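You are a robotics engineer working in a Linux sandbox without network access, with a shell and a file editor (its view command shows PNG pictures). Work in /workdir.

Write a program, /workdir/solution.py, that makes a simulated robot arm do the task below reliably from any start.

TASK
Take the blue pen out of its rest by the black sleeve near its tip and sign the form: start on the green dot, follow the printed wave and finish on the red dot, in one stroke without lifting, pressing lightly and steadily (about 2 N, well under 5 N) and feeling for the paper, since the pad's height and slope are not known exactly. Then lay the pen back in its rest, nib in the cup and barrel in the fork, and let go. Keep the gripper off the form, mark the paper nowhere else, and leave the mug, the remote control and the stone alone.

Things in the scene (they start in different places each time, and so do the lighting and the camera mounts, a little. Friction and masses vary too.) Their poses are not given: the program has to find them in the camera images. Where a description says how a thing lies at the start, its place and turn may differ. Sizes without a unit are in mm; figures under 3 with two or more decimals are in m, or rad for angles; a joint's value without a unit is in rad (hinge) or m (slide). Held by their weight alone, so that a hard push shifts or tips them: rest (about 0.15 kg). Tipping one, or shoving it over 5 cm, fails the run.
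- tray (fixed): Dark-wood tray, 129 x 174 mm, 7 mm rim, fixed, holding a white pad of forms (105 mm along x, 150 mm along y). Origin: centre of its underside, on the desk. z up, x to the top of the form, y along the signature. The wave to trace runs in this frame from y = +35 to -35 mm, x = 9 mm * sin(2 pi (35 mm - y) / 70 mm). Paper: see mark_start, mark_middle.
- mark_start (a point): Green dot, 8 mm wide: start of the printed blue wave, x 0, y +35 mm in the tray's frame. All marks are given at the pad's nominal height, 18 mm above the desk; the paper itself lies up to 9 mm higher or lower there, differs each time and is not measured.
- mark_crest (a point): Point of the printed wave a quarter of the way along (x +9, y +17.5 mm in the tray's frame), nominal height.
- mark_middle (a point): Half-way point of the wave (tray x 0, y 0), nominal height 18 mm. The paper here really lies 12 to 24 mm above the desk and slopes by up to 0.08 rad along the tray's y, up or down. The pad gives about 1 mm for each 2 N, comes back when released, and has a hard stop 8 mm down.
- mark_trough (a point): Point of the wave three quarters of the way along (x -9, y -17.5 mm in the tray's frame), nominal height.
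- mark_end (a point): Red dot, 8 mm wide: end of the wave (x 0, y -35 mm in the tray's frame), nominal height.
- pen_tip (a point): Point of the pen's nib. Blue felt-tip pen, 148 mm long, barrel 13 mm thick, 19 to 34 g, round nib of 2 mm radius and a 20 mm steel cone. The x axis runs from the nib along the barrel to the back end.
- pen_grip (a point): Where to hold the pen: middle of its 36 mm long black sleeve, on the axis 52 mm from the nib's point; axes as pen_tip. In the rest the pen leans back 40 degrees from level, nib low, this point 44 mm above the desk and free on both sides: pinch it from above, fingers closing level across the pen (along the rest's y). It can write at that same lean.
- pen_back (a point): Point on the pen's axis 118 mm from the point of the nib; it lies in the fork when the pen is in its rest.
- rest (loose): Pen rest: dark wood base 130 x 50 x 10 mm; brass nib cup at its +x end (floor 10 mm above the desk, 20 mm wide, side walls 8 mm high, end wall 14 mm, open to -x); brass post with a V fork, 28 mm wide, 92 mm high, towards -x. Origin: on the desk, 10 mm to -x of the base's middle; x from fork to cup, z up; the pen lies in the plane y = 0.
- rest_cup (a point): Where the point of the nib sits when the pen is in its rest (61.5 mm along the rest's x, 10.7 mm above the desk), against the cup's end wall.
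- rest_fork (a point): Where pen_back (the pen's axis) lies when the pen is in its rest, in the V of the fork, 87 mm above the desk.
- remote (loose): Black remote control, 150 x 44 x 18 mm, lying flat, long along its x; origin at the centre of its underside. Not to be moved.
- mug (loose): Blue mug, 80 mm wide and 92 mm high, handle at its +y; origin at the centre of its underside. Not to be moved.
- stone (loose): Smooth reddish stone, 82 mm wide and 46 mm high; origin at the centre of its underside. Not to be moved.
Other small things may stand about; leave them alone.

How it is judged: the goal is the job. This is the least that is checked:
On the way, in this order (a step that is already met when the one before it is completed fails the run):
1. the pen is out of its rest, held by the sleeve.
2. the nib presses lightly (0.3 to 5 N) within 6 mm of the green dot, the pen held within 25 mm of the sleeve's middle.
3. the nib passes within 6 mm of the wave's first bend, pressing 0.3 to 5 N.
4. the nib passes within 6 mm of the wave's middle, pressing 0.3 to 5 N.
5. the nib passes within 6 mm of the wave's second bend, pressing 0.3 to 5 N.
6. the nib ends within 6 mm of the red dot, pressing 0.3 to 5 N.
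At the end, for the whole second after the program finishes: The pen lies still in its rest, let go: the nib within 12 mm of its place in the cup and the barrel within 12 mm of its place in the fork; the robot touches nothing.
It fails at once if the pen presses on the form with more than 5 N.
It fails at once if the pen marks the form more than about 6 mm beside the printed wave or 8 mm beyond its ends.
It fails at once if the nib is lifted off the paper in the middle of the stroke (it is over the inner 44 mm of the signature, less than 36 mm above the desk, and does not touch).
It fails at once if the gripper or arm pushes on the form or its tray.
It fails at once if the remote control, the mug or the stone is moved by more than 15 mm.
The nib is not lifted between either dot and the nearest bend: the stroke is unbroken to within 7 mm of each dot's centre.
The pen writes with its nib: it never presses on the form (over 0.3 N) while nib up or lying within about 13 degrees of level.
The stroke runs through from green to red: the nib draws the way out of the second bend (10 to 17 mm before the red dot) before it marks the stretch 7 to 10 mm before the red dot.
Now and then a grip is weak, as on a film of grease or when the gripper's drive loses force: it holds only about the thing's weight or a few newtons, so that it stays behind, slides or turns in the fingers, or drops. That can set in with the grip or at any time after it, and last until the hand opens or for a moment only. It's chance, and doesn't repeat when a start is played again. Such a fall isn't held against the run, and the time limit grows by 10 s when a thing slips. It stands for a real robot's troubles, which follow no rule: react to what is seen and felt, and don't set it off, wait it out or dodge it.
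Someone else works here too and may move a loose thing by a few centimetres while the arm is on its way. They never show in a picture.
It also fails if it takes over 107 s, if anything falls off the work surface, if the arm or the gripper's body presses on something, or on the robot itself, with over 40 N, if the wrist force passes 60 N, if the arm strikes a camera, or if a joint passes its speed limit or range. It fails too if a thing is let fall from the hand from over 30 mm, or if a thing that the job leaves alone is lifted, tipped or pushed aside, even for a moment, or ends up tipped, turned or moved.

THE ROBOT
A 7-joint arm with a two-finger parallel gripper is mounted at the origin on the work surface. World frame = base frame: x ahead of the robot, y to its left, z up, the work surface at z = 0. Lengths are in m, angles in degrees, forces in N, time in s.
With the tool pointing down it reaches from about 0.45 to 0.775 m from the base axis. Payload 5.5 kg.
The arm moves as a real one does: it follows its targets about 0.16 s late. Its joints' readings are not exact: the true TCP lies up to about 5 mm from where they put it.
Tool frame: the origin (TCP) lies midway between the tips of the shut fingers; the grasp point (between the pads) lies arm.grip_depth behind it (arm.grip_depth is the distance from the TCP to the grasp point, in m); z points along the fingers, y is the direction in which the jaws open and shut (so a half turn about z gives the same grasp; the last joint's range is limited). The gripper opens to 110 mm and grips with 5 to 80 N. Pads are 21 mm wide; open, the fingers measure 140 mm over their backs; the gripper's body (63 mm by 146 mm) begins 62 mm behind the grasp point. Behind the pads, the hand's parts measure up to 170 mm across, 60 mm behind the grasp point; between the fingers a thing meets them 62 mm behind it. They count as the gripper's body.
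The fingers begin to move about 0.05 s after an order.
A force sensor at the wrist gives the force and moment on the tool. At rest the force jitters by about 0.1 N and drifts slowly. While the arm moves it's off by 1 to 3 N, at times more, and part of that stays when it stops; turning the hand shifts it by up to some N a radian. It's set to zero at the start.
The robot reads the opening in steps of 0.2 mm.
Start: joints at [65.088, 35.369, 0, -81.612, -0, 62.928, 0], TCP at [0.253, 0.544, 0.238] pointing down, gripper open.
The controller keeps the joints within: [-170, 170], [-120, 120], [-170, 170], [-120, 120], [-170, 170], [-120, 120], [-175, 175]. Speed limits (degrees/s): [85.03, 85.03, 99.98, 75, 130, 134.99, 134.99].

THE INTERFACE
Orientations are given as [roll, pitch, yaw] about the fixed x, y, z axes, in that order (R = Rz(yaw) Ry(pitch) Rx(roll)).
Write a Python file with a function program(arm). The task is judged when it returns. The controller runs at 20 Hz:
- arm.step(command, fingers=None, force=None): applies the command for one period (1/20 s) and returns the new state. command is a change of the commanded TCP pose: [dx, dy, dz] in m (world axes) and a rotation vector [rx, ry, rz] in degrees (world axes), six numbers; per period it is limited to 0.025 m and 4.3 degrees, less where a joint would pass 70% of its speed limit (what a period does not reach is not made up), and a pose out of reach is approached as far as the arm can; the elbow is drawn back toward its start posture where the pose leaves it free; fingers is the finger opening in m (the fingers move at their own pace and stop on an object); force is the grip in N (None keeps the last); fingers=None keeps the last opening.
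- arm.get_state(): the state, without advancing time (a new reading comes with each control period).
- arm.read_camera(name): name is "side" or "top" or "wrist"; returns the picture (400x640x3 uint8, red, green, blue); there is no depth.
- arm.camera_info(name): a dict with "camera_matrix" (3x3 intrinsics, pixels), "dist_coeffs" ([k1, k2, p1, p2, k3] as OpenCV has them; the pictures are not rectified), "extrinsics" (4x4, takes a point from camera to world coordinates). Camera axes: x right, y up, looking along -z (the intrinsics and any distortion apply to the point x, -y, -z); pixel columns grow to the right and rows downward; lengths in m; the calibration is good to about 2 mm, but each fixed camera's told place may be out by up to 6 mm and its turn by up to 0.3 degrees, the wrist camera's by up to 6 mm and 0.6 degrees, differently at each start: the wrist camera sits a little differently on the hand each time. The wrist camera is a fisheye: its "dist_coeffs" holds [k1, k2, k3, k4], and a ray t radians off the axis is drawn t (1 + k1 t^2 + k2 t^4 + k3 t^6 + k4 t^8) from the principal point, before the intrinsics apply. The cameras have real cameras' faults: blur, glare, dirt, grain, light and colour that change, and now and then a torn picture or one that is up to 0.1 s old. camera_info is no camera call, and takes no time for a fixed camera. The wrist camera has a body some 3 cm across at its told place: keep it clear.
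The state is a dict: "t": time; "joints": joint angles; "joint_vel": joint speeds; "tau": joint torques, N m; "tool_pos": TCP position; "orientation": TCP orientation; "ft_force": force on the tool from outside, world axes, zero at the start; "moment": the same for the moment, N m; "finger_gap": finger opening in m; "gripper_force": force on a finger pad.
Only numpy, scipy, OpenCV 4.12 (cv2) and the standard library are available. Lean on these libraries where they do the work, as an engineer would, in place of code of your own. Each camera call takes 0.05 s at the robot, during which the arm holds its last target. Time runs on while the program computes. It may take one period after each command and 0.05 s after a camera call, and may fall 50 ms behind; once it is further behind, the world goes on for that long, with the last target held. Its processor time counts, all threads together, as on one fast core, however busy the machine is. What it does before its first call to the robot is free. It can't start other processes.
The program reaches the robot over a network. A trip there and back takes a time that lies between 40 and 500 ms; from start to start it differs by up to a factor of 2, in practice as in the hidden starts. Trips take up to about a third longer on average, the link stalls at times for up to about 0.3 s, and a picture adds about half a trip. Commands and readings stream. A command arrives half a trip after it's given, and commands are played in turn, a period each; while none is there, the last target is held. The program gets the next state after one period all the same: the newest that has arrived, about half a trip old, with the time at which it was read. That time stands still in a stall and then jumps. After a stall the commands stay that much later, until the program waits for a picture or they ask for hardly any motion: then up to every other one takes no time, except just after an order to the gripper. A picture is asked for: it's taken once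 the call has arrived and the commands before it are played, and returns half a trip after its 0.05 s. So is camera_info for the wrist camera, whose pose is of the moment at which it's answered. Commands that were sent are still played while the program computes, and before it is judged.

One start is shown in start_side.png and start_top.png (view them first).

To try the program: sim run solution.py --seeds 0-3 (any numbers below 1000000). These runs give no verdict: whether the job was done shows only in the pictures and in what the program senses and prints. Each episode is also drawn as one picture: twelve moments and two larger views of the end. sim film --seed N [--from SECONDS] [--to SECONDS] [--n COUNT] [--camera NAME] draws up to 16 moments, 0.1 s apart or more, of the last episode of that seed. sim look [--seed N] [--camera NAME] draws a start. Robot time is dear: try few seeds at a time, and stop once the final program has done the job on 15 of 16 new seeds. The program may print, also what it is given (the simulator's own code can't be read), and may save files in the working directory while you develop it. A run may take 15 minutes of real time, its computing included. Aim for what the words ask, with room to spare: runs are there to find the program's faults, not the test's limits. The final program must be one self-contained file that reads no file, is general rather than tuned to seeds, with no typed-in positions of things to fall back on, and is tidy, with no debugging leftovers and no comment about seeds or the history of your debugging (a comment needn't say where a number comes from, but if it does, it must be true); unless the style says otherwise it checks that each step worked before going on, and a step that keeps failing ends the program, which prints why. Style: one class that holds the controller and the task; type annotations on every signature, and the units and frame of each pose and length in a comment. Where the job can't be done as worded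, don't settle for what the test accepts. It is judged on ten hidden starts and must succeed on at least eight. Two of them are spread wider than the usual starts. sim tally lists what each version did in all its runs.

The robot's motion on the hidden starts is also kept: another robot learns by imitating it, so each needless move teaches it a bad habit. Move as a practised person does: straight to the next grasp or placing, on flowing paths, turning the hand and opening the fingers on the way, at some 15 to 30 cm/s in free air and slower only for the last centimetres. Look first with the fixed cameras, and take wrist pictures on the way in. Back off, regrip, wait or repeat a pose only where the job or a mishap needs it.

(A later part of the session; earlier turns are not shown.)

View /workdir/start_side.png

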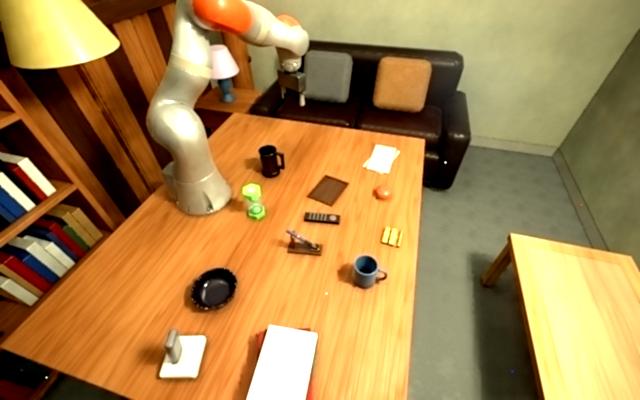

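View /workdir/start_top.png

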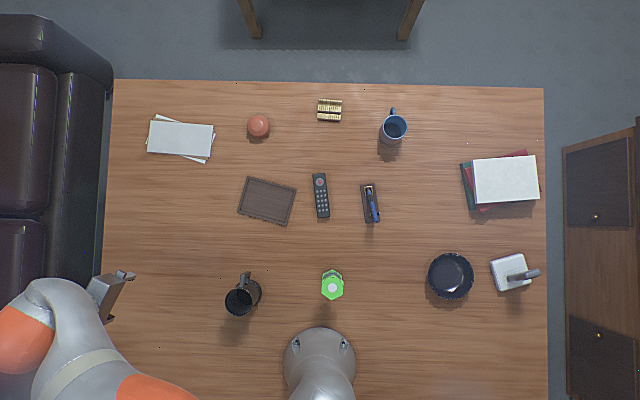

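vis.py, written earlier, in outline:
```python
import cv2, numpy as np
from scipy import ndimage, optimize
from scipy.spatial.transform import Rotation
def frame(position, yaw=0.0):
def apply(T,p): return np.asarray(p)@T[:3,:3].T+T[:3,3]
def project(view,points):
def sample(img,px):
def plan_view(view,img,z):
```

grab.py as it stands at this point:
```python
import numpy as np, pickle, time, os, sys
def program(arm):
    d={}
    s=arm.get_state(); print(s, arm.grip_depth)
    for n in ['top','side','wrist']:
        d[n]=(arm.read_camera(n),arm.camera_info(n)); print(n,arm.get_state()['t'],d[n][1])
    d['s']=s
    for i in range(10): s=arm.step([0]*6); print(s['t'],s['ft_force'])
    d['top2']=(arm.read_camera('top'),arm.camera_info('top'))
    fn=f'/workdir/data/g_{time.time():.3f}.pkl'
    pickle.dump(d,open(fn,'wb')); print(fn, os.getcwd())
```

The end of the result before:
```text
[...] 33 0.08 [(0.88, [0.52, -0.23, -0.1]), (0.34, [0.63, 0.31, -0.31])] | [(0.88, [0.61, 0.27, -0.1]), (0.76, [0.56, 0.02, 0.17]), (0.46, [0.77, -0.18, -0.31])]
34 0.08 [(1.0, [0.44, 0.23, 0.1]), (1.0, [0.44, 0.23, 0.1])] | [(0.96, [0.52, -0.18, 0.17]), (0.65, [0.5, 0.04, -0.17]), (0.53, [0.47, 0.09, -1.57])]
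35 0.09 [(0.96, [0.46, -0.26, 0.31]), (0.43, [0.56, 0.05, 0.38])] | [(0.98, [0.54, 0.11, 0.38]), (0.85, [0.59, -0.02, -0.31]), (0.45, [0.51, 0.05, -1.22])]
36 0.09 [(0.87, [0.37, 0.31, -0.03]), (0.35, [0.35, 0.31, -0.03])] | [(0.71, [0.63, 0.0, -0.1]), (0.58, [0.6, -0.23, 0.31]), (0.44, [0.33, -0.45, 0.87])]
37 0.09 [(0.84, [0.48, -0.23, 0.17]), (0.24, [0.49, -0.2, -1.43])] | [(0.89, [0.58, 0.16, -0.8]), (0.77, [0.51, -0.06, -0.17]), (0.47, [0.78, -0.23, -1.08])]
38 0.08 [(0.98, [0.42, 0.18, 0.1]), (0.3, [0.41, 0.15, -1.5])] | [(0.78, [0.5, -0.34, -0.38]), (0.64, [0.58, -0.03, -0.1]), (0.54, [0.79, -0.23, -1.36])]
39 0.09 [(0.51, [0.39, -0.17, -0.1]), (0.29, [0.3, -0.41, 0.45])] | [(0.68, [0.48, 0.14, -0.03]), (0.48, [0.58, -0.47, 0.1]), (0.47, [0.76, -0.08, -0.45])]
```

```bash
cd /workdir; cat >> vis.py <<'E'

LEAN=np.radians(40)
PEN_AXIS=np.array([-np.cos(LEAN),0,np.sin(LEAN)])
CUP=np.array([0.0615,0,0.0107])
def find_tray(view):
    s,p=dark_rectangles(view,(0.129,0.174),0.005,1)[0]
    return s,frame(p[:2],p[2])
def find_rest(view,dbg=False):
    rgb=np.log(cv2.GaussianBlur(view['image'].astype(np.float32),(0,0),0.7)+20)
    blue=rgb[...,2]-(rgb[...,0]+rgb[...,1])/2
    barrel=CUP+np.linspace(0.075,0.14,12)[:,None]*PEN_AXIS
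    sleeve=CUP+np.linspace(0.04,0.06,5)[:,None]*PEN_AXIS
    cup=np.array([[x,y,0.018] for x in (0.04,0.05,0.06) for y in (-0.0115,0.0115)])
    out=[]
    for s,p in dark_rectangles(view,(0.130,0.05),0.007,6):
        for yaw in (p[2],p[2]+np.pi):
            best=None
            for dy in (-0.003,0,0.003):
                T=frame(p[:2],yaw)@frame([-0.01,dy])
                b,k,c=(np.median(sample(blue,project(view,apply(T,q)))) for q in (barrel,sleeve,cup))
                sc=s*min(b-k,b-c)
                if best is None or sc>best[0]: best=(sc,T)
            out.append(best)
    out.sort(key=lambda o:-o[0])
    return out if dbg else out[0]
E
cat > t1.py <<'E'
from vis import *
import pickle,glob,time
info=pickle.load(open(glob.glob('data/g_*')[0],'rb'))['top'][1]
for i in range(40):
    v=dict(info,image=cv2.imread(f'looks/top_{i}.png')[...,::-1].copy())
    print(i,[(round(float(s),2),T[:2,3].round(2).tolist(),round(np.degrees(np.arctan2(T[1,0],T[0,0])))) for s,T in find_rest(v,1)[:3]])
E
python3 t1.py
cat > grab_body.py <<'E'
import pickle,time
def program(arm):
    D={'views':[],'log':[]}
    s=arm.get_state(); cur=[s['tool_pos'].copy(),Rotation.from_euler('xyz',s['orientation'],degrees=True)]
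    def look(n,tag):
        v=dict(image=arm.read_camera(n)); v['state']=arm.get_state(); v.update(arm.camera_info(n)); v['tag']=tag; D['views'].append(v); return v
    def step(c,**k):
        s=arm.step(c,**k); D['log'].append(dict(s,cmd=cur[0].copy())); return s
    def go(p,yaw,T,wait=10,**k):
        R=Rotation.from_euler('xyz',[np.pi,0,np.pi+yaw]); dp=p-cur[0]; dr=(R*cur[1].inv()).as_rotvec(degrees=True)
        u=np.linspace(0,1,int(T*20)+1); u=u*u*(3-2*u)
        for d in np.diff(u):
            cur[0]=cur[0]+dp*d; step([*(dp*d),*(dr*d)],**k)
        cur[1]=R
        for i in range(wait): step([0]*6)
    top=look('top','top'); look('side','side'); look('wrist','w0')
    tray=find_tray(top)[1]; rest=find_rest(top)[1]; D['tray']=tray; D['rest']=rest
    yw=lambda T:np.arctan2(T[1,0],T[0,0])
    go(apply(tray,[-0.04,0.035,0.17]),yw(tray),2.5,fingers=0.05); look('wrist','t1')
    go(apply(tray,[-0.04,0.035,0.08]),yw(tray),0.8); look('wrist','t2')
    go(apply(tray,[-0.04,0.035,0.17]),yw(tray),0.8,wait=0)
    go(apply(rest,[0.0217,0,0.15]),yw(rest),2); look('wrist','r1')
    go(apply(rest,[0.0217,0,0.08]),yw(rest),0.8); look('wrist','r2')
    pickle.dump(D,open(f'/workdir/data/h_{time.time():.3f}.pkl','wb'))
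E
cat vis.py grab_body.py > grab.py; sim run grab.py --seeds 14; sim run grab.py --seeds 1;  python3 -c "
import cv2,numpy as np,pickle,glob
for k,f in enumerate(sorted(glob.glob('data/h_*'))):
    I=[v['image'][...,::-1] for v in pickle.load(open(f,'rb'))['views'][3:]]
    cv2.imwrite(f'z{k}.png',cv2.resize(np.vstack([np.hstack(I[:2]),np.hstack(I[2:4])]),None,fx=1.5,fy=1.5,interpolation=cv2.INTER_CUBIC))"
```

View /workdir/z0.png

View /workdir/z1.png

```text
0 [(0.45, [0.57, -0.19], -2), (0.04, [0.53, 0.03], 98), (0.0, [0.54, 0.01], -2)]
1 [(0.39, [0.4, 0.25], 18), (0.01, [0.64, 0.09], 2), (0.0, [0.6, 0.09], -178)]
2 [(0.45, [0.59, -0.14], 2), (0.2, [0.53, 0.01], 90), (0.03, [0.6, -0.14], 178)]
3 [(0.46, [0.39, 0.19], 14), (0.09, [0.41, 0.19], -166), (0.05, [0.38, 0.18], 10)]
4 [(0.53, [0.53, -0.12], 2), (0.02, [0.78, -0.2], 142), (0.0, [0.46, 0.22], 166)]
5 [(0.26, [0.4, 0.22], -18), (0.0, [0.62, 0.03], 14), (0.0, [0.41, -0.19], 178)]
6 [(0.38, [0.49, -0.21], 10), (0.21, [0.35, -0.41], -66), (0.1, [0.6, -0.48], 174)]
7 [(0.32, [0.45, 0.09], -10), (0.01, [0.33, -0.45], 106), (-0.0, [0.57, -0.01], -166)]
8 [(0.53, [0.46, -0.28], -22), (0.17, [0.31, -0.34], -18), (0.17, [0.61, -0.47], 174)]
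9 [(0.46, [0.54, 0.17], 34), (0.11, [0.62, -0.47], -178), (0.06, [0.6, -0.47], 2)]
10 [(0.44, [0.43, -0.28], 18), (0.16, [0.54, 0.03], 82), (0.03, [0.42, -0.28], 26)]
11 [(0.07, [0.41, -0.29], -10), (0.03, [0.5, -0.06], 166), (0.01, [0.46, 0.15], -14)]
12 [(0.23, [0.52, 0.3], -18), (0.08, [0.58, -0.45], 10), (0.04, [0.53, 0.29], 162)]
13 [(0.24, [0.54, 0.27], -14), (0.22, [0.72, -0.19], -90), (0.11, [0.63, -0.48], -174)]
14 [(0.4, [0.61, 0.12], 18), (0.06, [0.59, 0.05], 106), (0.01, [0.57, 0.02], -178)]
15 [(0.35, [0.55, -0.34], -22), (0.09, [0.73, 0.01], 2), (0.07, [0.59, -0.5], 38)]
16 [(0.48, [0.39, 0.22], 34), (0.07, [0.34, -0.46], -102), (0.02, [0.33, -0.39], 138)]
17 [(0.35, [0.59, -0.21], -2), (0.27, [0.79, -0.27], -54), (0.01, [0.58, -0.03], -178)]
18 [(0.49, [0.49, 0.28], 6), (0.1, [0.73, -0.02], -2), (0.01, [0.67, -0.02], 6)]
19 [(0.45, [0.39, 0.15], 14), (0.3, [0.74, -0.11], 90), (0.07, [0.59, -0.47], 2)]
20 [(0.49, [0.47, 0.15], 22), (0.24, [0.67, -0.16], -162), (0.14, [0.52, -0.03], -74)]
21 [(0.52, [0.42, -0.11], -14), (0.3, [0.71, -0.1], -142), (0.14, [0.45, 0.07], 58)]
22 [(0.48, [0.51, 0.15], -2), (0.12, [0.55, -0.04], -110), (0.11, [0.51, 0.14], 178)]
23 [(0.53, [0.6, -0.07], 6), (0.09, [0.55, -0.01], -66), (0.04, [0.64, -0.02], -86)]
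24 [(0.53, [0.51, 0.12], -6), (0.29, [0.71, -0.27], -126), (0.2, [0.53, 0.12], -2)]
25 [(0.19, [0.53, -0.19], 34), (0.13, [0.62, 0.01], 158), (0.06, [0.54, -0.17], -146)]
26 [(0.35, [0.52, -0.23], -38), (0.25, [0.8, -0.21], -2), (0.01, [0.56, -0.01], -166)]
27 [(0.29, [0.5, 0.26], -26), (0.23, [0.48, 0.27], -34), (0.01, [0.5, 0.26], 146)]
28 [(0.28, [0.55, -0.33], 10), (0.14, [0.44, 0.05], 90), (0.01, [0.49, 0.02], -174)]
29 [(0.37, [0.48, -0.21], -18), (0.01, [0.53, -0.01], -178), (0.0, [0.54, -0.01], 6)]
30 [(0.43, [0.44, -0.21], -22), (0.14, [0.6, -0.48], 34), (0.07, [0.56, -0.49], 34)]
31 [(0.5, [0.56, 0.14], -42), (0.29, [0.71, -0.17], 46), (0.04, [0.48, 0.01], 174)]
32 [(0.3, [0.52, 0.09], 18), (0.2, [0.8, -0.26], -74), (0.03, [0.78, -0.23], 158)]
33 [(0.44, [0.6, 0.27], -6), (0.32, [0.76, -0.18], -18), (0.06, [0.56, 0.02], 6)]
34 [(0.47, [0.51, -0.19], 10), (0.18, [0.46, 0.08], 90), (0.13, [0.54, -0.49], -166)]
35 [(0.43, [0.53, 0.1], 22), (0.12, [0.58, 0.12], 22), (0.08, [0.51, 0.03], 90)]
36 [(0.24, [0.59, -0.24], 18), (0.08, [0.59, -0.25], 14), (0.02, [0.62, -0.46], 170)]
37 [(0.44, [0.58, 0.17], -46), (0.03, [0.79, -0.24], 118), (0.01, [0.34, -0.45], 122)]
38 [(0.18, [0.63, -0.5], 174), (0.18, [0.49, -0.34], -22), (0.04, [0.79, -0.24], 102)]
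39 [(0.26, [0.46, 0.14], -2), (0.07, [0.59, -0.46], 30), (0.06, [0.57, -0.47], 6)]
seed 14: ran (13.05 s, 0.2 s of it while the program computed)
  peaks (forces smoothed over 0.04 s; joint_speed as a share of its limit): {'wrist_N': 1.52, 'joint_speed': 0.57}
seed 14 drawn, picture: /workdir/pics/film_2_14.png
1 run
seed 1: ran (13.38 s, 0.2 s of it while the program computed)
  peaks (forces smoothed over 0.04 s; joint_speed as a share of its limit): {'wrist_N': 1.34, 'joint_speed': 0.49}
seed 1 drawn, picture: /workdir/pics/film_3_1.png
1 run
```

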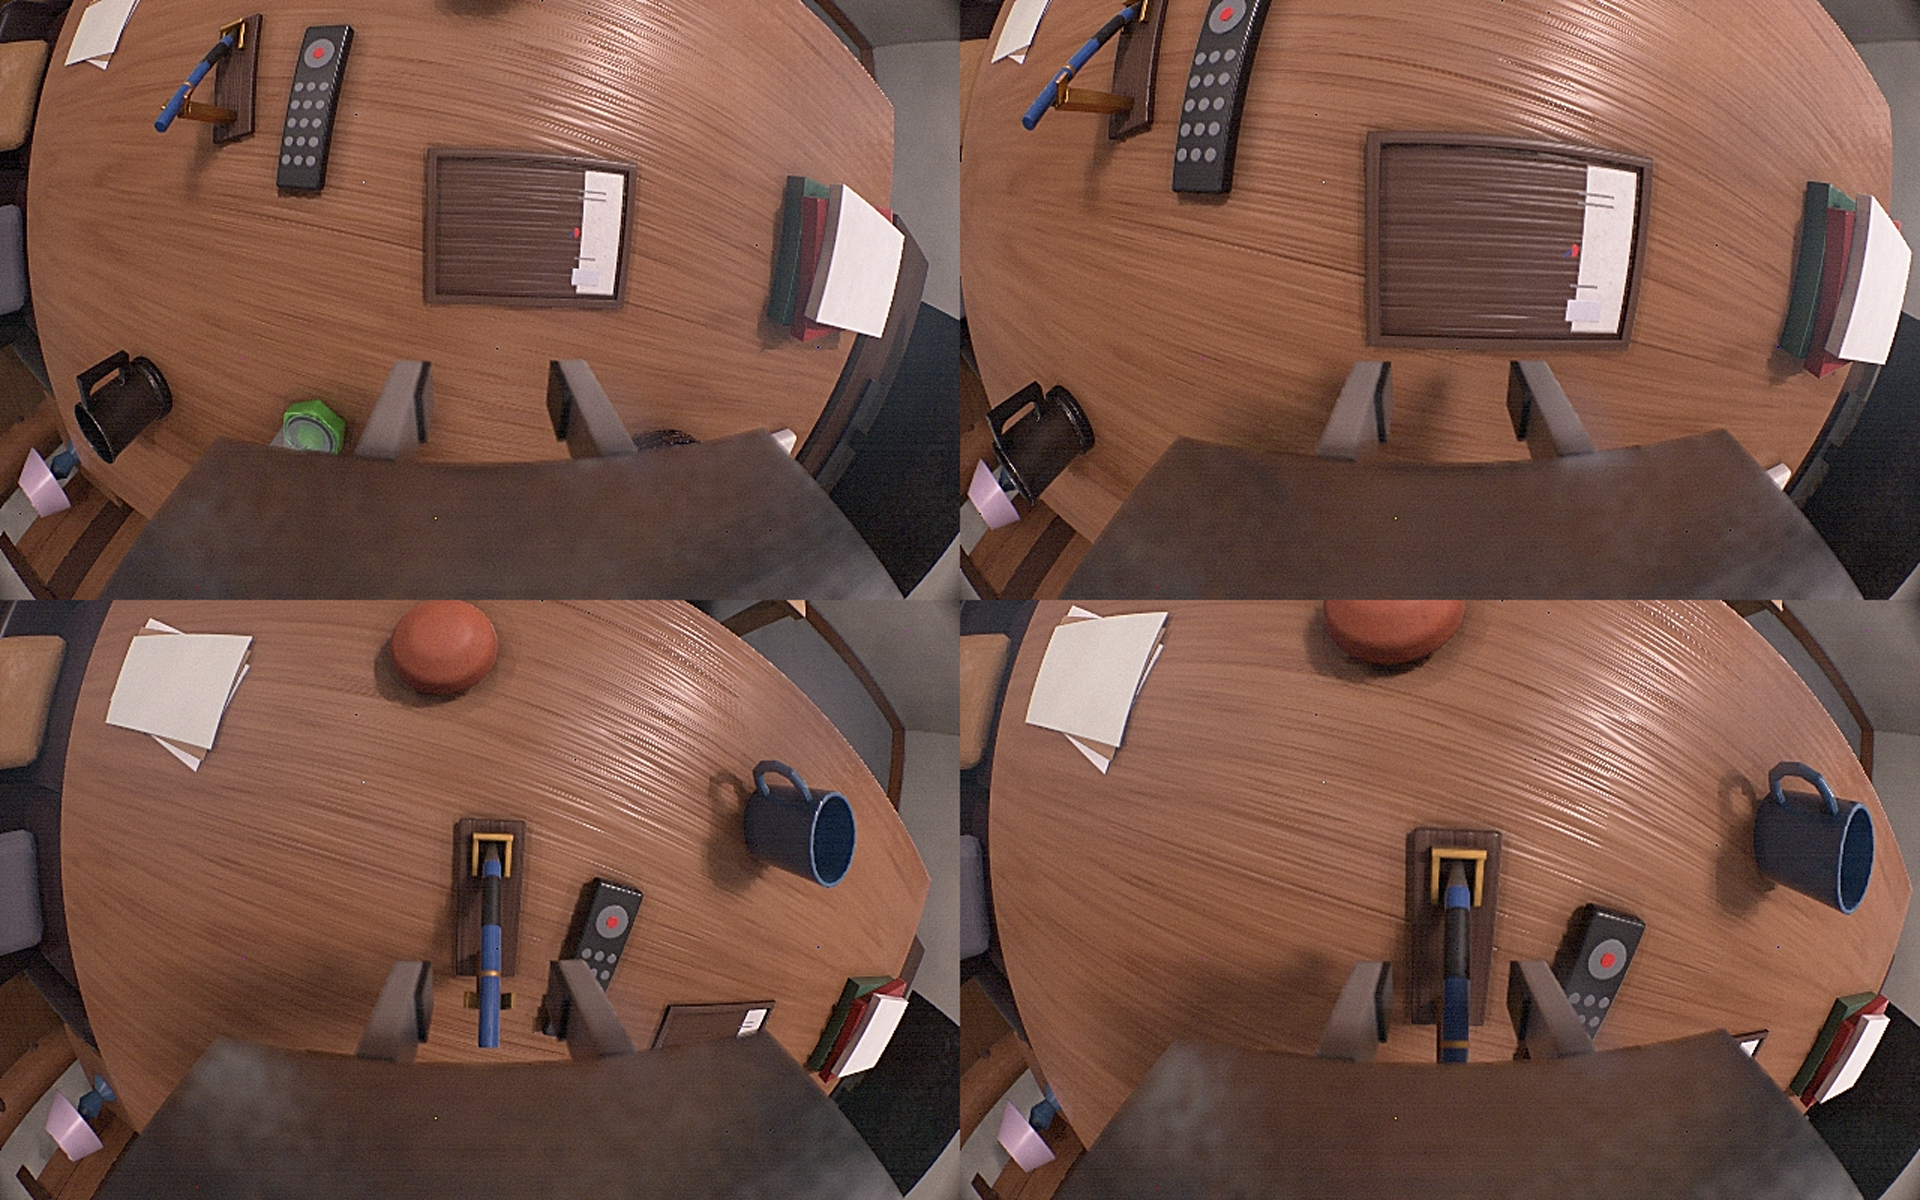

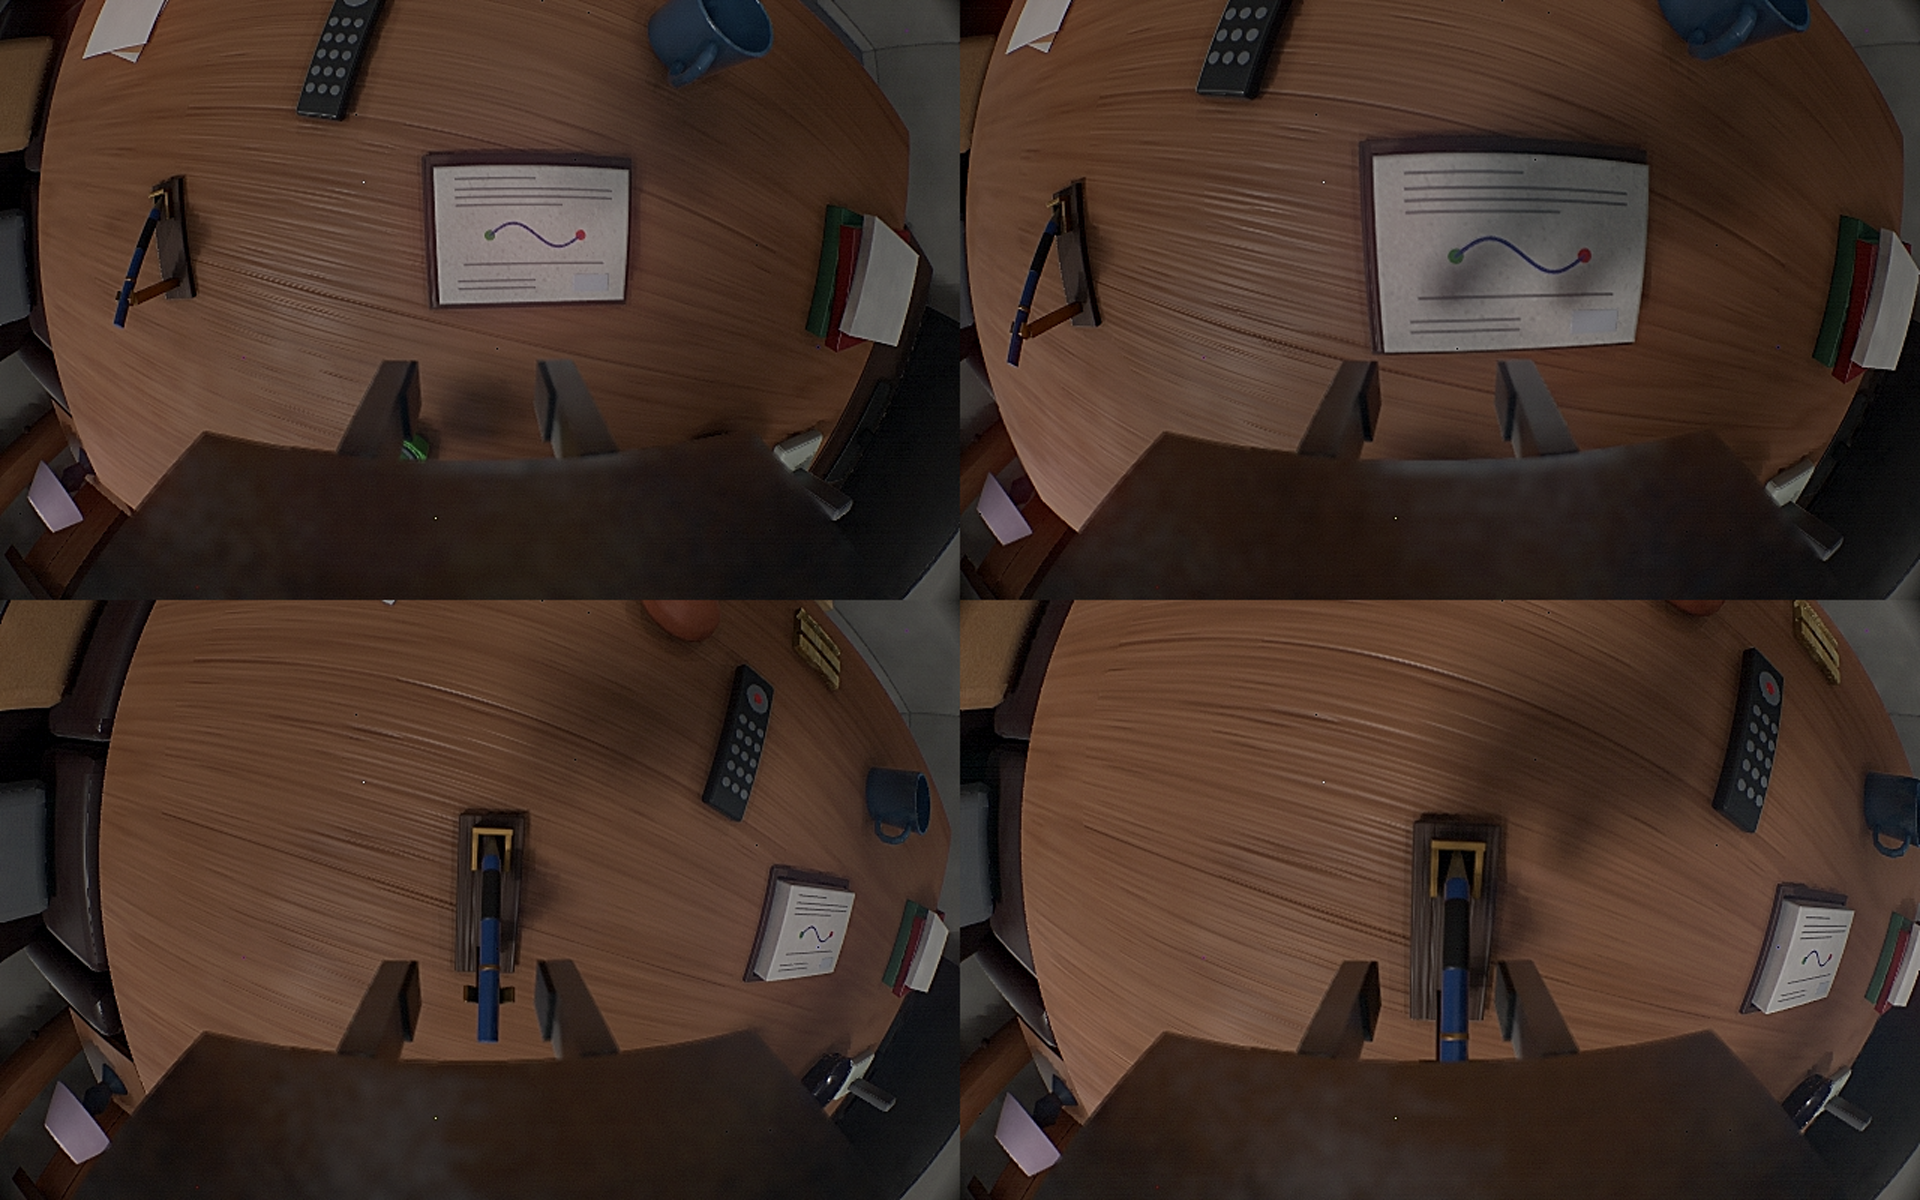

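```bash
cd /workdir; cat > t2.py <<'E'
from vis import *
import pickle,glob
np.set_printoptions(precision=4,suppress=True,linewidth=160)
def tool(s):
    T=np.eye(4);T[:3,:3]=Rotation.from_euler('xyz',s['orientation'],degrees=True).as_matrix();T[:3,3]=s['tool_pos'];return T
def box(x0,x1,y0,y1,z0,z1): return np.array([[x,y,z] for x in (x0,x1) for y in (y0,y1) for z in (z0,z1)])
out=[]
for f in sorted(glob.glob('data/h_*')):
    D=pickle.load(open(f,'rb'))
    for v in D['views'][2:]:
        M=np.linalg.inv(tool(v['state']))@v['extrinsics']; print(v['tag'],M[:3,3],Rotation.from_matrix(M[:3,:3]).as_euler('xyz',degrees=True),v['state']['finger_gap'],v['state']['tool_pos'])
    print(v['camera_matrix'])
    k=7;x0,y0=250,130
    im=(255*(v['image'][y0:y0+180,x0:x0+140,::-1]/255.)**0.6).astype(np.uint8)
    im=cv2.resize(im,None,fx=k,fy=k,interpolation=cv2.INTER_CUBIC)
    def dots(P,c):
        for p in project(v,P): cv2.circle(im,tuple(np.rint((p-[x0,y0]+.5)*k-.5).astype(int).tolist()),3,c,-1)
    g=v['state']['finger_gap']/2
    dots(apply(tool(v['state']),box(-.0105,.0105,-g,g,-.025,0)),(0,255,0))
    dots(apply(D['rest'],box(-.055,.075,-.025,.025,0,.01)),(0,0,255))
    dots(apply(D['rest'],CUP+np.array([0,.02,.034,.07,.118])[:,None]*PEN_AXIS),(255,255,0))
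    out.append(im)
cv2.imwrite('z.png',np.hstack(out))
for s in D['log'][::3]: print(s['t'],s['cmd'],s['tool_pos'],s['ft_force'].round(2),s['moment'].round(3))
E
python3 t2.py
```

View /workdir/z.png

```text
w0 [-0.0749  0.0042 -0.1367] [162.8791  -0.0217 -89.9807] 0.110536 [0.2527 0.5442 0.2376]
t1 [-0.075   0.0042 -0.1367] [162.8873  -0.021  -89.9806] 0.05002 [ 0.4757 -0.1687  0.17  ]
t2 [-0.0749  0.0042 -0.1367] [162.8844  -0.0237 -89.9757] 0.05002 [ 0.4757 -0.1687  0.08  ]
r1 [-0.0749  0.0042 -0.1367] [162.8827  -0.0168 -89.9752] 0.05002 [0.628  0.1198 0.15  ]
r2 [-0.075   0.0043 -0.1367] [162.8871  -0.0206 -89.9832] 0.05002 [0.628  0.1198 0.08  ]
[[247.428   0.    318.264]
 [  0.    247.496 201.052]
 [  0.      0.      1.   ]]
w0 [-0.0749  0.0043 -0.1367] [162.8818  -0.0217 -89.9832] 0.110536 [0.2528 0.5442 0.2375]
t1 [-0.0749  0.0042 -0.1367] [162.8824  -0.0189 -89.9713] 0.05002 [ 0.4727 -0.0727  0.17  ]
t2 [-0.075   0.0042 -0.1367] [162.889   -0.0201 -89.9743] 0.05002 [ 0.4727 -0.0727  0.08  ]
r1 [-0.075   0.0042 -0.1367] [162.8846  -0.0247 -89.9756] 0.05002 [0.4462 0.2725 0.15  ]
r2 [-0.0749  0.0042 -0.1367] [162.8796  -0.0183 -89.9754] 0.05002 [0.4463 0.2725 0.0801]
[[247.428   0.    318.264]
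 [  0.    247.496 201.052]
 [  0.      0.      1.   ]]
1.225 [0.253  0.5435 0.2374] [0.2528 0.5442 0.2375] [-0.04 -0.01 -0.05] [ 0.005 -0.007 -0.006]
1.3667 [0.2567 0.533  0.2363] [0.2527 0.5442 0.2375] [-0.07  0.05  0.05] [ 0.002 -0.002 -0.004]
1.525 [0.2645 0.5113 0.2339] [0.2533 0.5424 0.2373] [-0.2   0.79  0.07] [0.041 0.019 0.003]
1.6583 [0.2756 0.48   0.2305] [0.2562 0.5345 0.2364] [-0.61  2.04 -0.37] [0.083 0.033 0.003]
1.825 [0.2896 0.4408 0.2262] [0.2639 0.5133 0.2341] [0.19 1.11 0.83] [ 0.023  0.014 -0.005]
1.9333 [0.3059 0.3951 0.2212] [0.2706 0.4949 0.2321] [ 0.47  1.85 -0.22] [0.081 0.024 0.005]
2.125 [0.3239 0.3446 0.2157] [0.2872 0.4494 0.2272] [-0.81  2.11  0.15] [ 0.044  0.032 -0.   ]
2.275 [0.343  0.291  0.2098] [0.3033 0.4054 0.2224] [0.84 1.13 0.9 ] [0.034 0.011 0.006]
2.425 [0.3627 0.2357 0.2037] [0.321  0.3562 0.217 ] [-0.42 -0.01  0.09] [0.026 0.01  0.001]
2.5583 [0.3824 0.1805 0.1977] [0.338  0.3094 0.2119] [-0.12  1.26 -1.06] [0.015 0.005 0.002]
2.725 [0.4016 0.1268 0.1918] [0.3591 0.2498 0.2053] [-0.07 -0.82  0.79] [ 0.02   0.011 -0.011]
2.8667 [0.4196 0.0764 0.1863] [0.3772 0.1994 0.1997] [ 0.03  0.95 -0.21] [-0.002  0.004  0.001]
3.0167 [0.4358 0.0307 0.1813] [0.3964 0.1457 0.1939] [ 0.17 -0.36 -0.39] [-0.016 -0.013 -0.004]
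3.175 [ 0.4498 -0.0086  0.177 ] [0.4155 0.0916 0.1879] [ 0.14 -0.86 -0.05] [-0.032 -0.005 -0.002]
3.325 [ 0.461  -0.0398  0.1736] [0.432  0.0447 0.1829] [-0.42 -0.08 -0.69] [-0.044 -0.016 -0.009]
3.4667 [ 0.4687 -0.0615  0.1712] [0.4456 0.0057 0.1786] [-0.06 -0.48  0.01] [-0.062 -0.021 -0.009]
3.6167 [ 0.4725 -0.072   0.1701] [ 0.4575 -0.0283  0.1749] [ 0.31 -1.17 -1.01] [-0.068 -0.029  0.007]
3.775 [ 0.4727 -0.0727  0.17  ] [ 0.4666 -0.0545  0.1721] [ 0.24 -0.7  -0.25] [-0.077 -0.038 -0.006]
3.9167 [ 0.4727 -0.0727  0.17  ] [ 0.471  -0.0677  0.1705] [-0.41 -0.83 -0.66] [-0.079 -0.031 -0.003]
4.0667 [ 0.4727 -0.0727  0.17  ] [ 0.4724 -0.0719  0.1701] [-0.23  0.19 -0.12] [-0.032 -0.016 -0.002]
4.6917 [ 0.4727 -0.0727  0.169 ] [ 0.4727 -0.0727  0.17  ] [-0.53  0.2  -0.24] [-0.002 -0.013 -0.007]
4.8583 [ 0.4727 -0.0727  0.1559] [ 0.4727 -0.0727  0.17  ] [-0.56  0.33 -0.17] [-0.011 -0.003 -0.001]
4.975 [ 0.4727 -0.0727  0.1334] [ 0.4728 -0.0727  0.1689] [-0.57 -0.12  0.76] [-0.007 -0.002 -0.005]
5.15 [ 0.4727 -0.0727  0.1085] [ 0.4729 -0.0728  0.1572] [-0.37 -0.15  1.5 ] [-0.006 -0.005 -0.002]
5.3 [ 0.4727 -0.0727  0.0883] [ 0.4729 -0.0727  0.1376] [-0.82 -0.22 -0.11] [-0.006  0.003 -0.005]
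5.4583 [ 0.4727 -0.0727  0.08  ] [ 0.473  -0.0727  0.115 ] [-0.29  0.08 -0.1 ] [-0.005 -0.008 -0.009]
5.6 [ 0.4727 -0.0727  0.08  ] [ 0.4728 -0.0727  0.0954] [-0.63  0.66 -1.26] [-0.01  -0.001 -0.008]
5.7583 [ 0.4727 -0.0727  0.08  ] [ 0.4727 -0.0727  0.083 ] [-0.52  0.15 -1.06] [-0.009  0.004 -0.002]
5.9083 [ 0.4727 -0.0727  0.08  ] [ 0.4727 -0.0727  0.0805] [-0.63  0.29 -0.25] [-0.013 -0.008 -0.002]
6.55 [ 0.4727 -0.0727  0.0839] [ 0.4728 -0.0727  0.08  ] [-0.63  0.15  0.07] [-0.005 -0.01  -0.001]
6.7 [ 0.4727 -0.0727  0.1009] [ 0.4727 -0.0727  0.0801] [-0.86 -0.07 -0.18] [-0.003  0.     0.008]
6.8083 [ 0.4727 -0.0727  0.125 ] [ 0.4727 -0.0727  0.0821] [-0.27  0.36 -1.3 ] [-0.01  -0.007 -0.01 ]
7.0 [ 0.4727 -0.0727  0.1491] [ 0.4727 -0.0727  0.0978] [-0.51 -0.16 -1.08] [-0.011 -0.008 -0.003]
7.15 [ 0.4727 -0.0727  0.1661] [ 0.4729 -0.0727  0.1198] [-0.55  1.16 -0.22] [-0.007 -0.003 -0.003]
7.2833 [ 0.4727 -0.0721  0.17  ] [ 0.473  -0.0727  0.1409] [-0.46 -0.86  0.06] [-0.009 -0.001 -0.003]
7.4417 [ 0.472  -0.0631  0.1694] [ 0.473  -0.0727  0.1607] [-0.65  0.37  1.6 ] [-0.009 -0.006  0.001]
7.575 [ 0.4706 -0.0447  0.1684] [ 0.4728 -0.0722  0.168 ] [-0.49 -0.62  0.83] [-0.04  -0.007  0.001]
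7.75 [ 0.4686 -0.0188  0.1669] [ 0.4722 -0.0645  0.1693] [-0.51 -1.73  0.74] [-0.074 -0.005  0.   ]
7.8917 [0.4661 0.013  0.165 ] [ 0.4711 -0.0495  0.1686] [-0.34 -0.   -0.13] [-0.011 -0.01  -0.001]
8.0417 [0.4634 0.0488 0.163 ] [ 0.4695 -0.027   0.1674] [-1.01 -0.61 -0.38] [-0.048 -0.007  0.002]
8.1833 [0.4605 0.0869 0.1607] [0.4675 0.0007 0.1658] [-0.38 -0.6  -0.31] [-0.035 -0.014  0.003]
8.35 [0.4575 0.1257 0.1585] [0.4646 0.0388 0.1635] [-1.16 -0.22  0.  ] [-0.021 -0.004  0.002]
8.4917 [0.4546 0.1632 0.1563] [0.462  0.074  0.1616] [-0.01  0.07 -0.66] [-0.014 -0.     0.008]
8.65 [0.4519 0.1979 0.1543] [0.4589 0.1145 0.1592] [-0.69  0.19 -0.04] [ 0.001 -0.004  0.004]
8.7917 [0.4496 0.2279 0.1526] [0.4562 0.1503 0.1572] [ 0.03 -0.1  -0.3 ] [ 0.012  0.001 -0.001]
8.925 [0.4478 0.2515 0.1512] [0.4537 0.182  0.1553] [-0.99  0.59 -0.66] [ 0.022 -0.008  0.001]
9.1 [0.4466 0.2669 0.1503] [0.4507 0.2189 0.1532] [-0.65  0.08 -0.11] [ 0.039 -0.001  0.002]
9.25 [0.4462 0.2725 0.15  ] [0.4486 0.2443 0.1517] [-0.08  0.96  0.36] [0.05  0.001 0.005]
9.4083 [0.4462 0.2725 0.15  ] [0.447  0.2627 0.1506] [-0.55  1.33 -0.61] [ 0.057 -0.     0.001]
9.525 [0.4462 0.2725 0.15  ] [0.4464 0.2696 0.1502] [-0.7   1.06 -0.06] [ 0.049  0.002 -0.006]
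9.675 [0.4462 0.2725 0.15  ] [0.4462 0.2721 0.15  ] [-0.13  0.23  0.04] [ 0.007 -0.001 -0.002]
10.3333 [0.4462 0.2725 0.147 ] [0.4462 0.2725 0.15  ] [-0.5   0.    0.06] [-0.004  0.001  0.004]
10.4917 [0.4462 0.2725 0.1338] [0.4462 0.2725 0.1499] [-0.41 -0.02  0.36] [-0.003  0.002  0.002]
10.6 [0.4462 0.2725 0.115 ] [0.4463 0.2726 0.1482] [0.24 0.04 0.75] [-0.008  0.    -0.005]
10.7917 [0.4462 0.2725 0.0962] [0.4463 0.2726 0.1345] [-0.56  0.64  0.59] [-0.005 -0.001 -0.006]
10.9333 [0.4462 0.2725 0.083 ] [0.4463 0.2725 0.1185] [-0.16  0.24  0.86] [ 0.002 -0.01   0.004]
11.0917 [0.4462 0.2725 0.08  ] [0.4463 0.2725 0.0997] [-0.91 -0.43 -0.16] [-0.    -0.004 -0.009]
11.2167 [0.4462 0.2725 0.08  ] [0.4462 0.2725 0.0884] [-0.39  0.21 -0.49] [-0.001  0.002  0.003]
11.3917 [0.4462 0.2725 0.08  ] [0.4461 0.2724 0.0812] [ 0.    0.02 -0.43] [-0.012 -0.004 -0.005]
11.5083 [0.4462 0.2725 0.08  ] [0.4462 0.2725 0.0803] [-0.08 -0.17 -0.04] [-0.003  0.001 -0.005]
```

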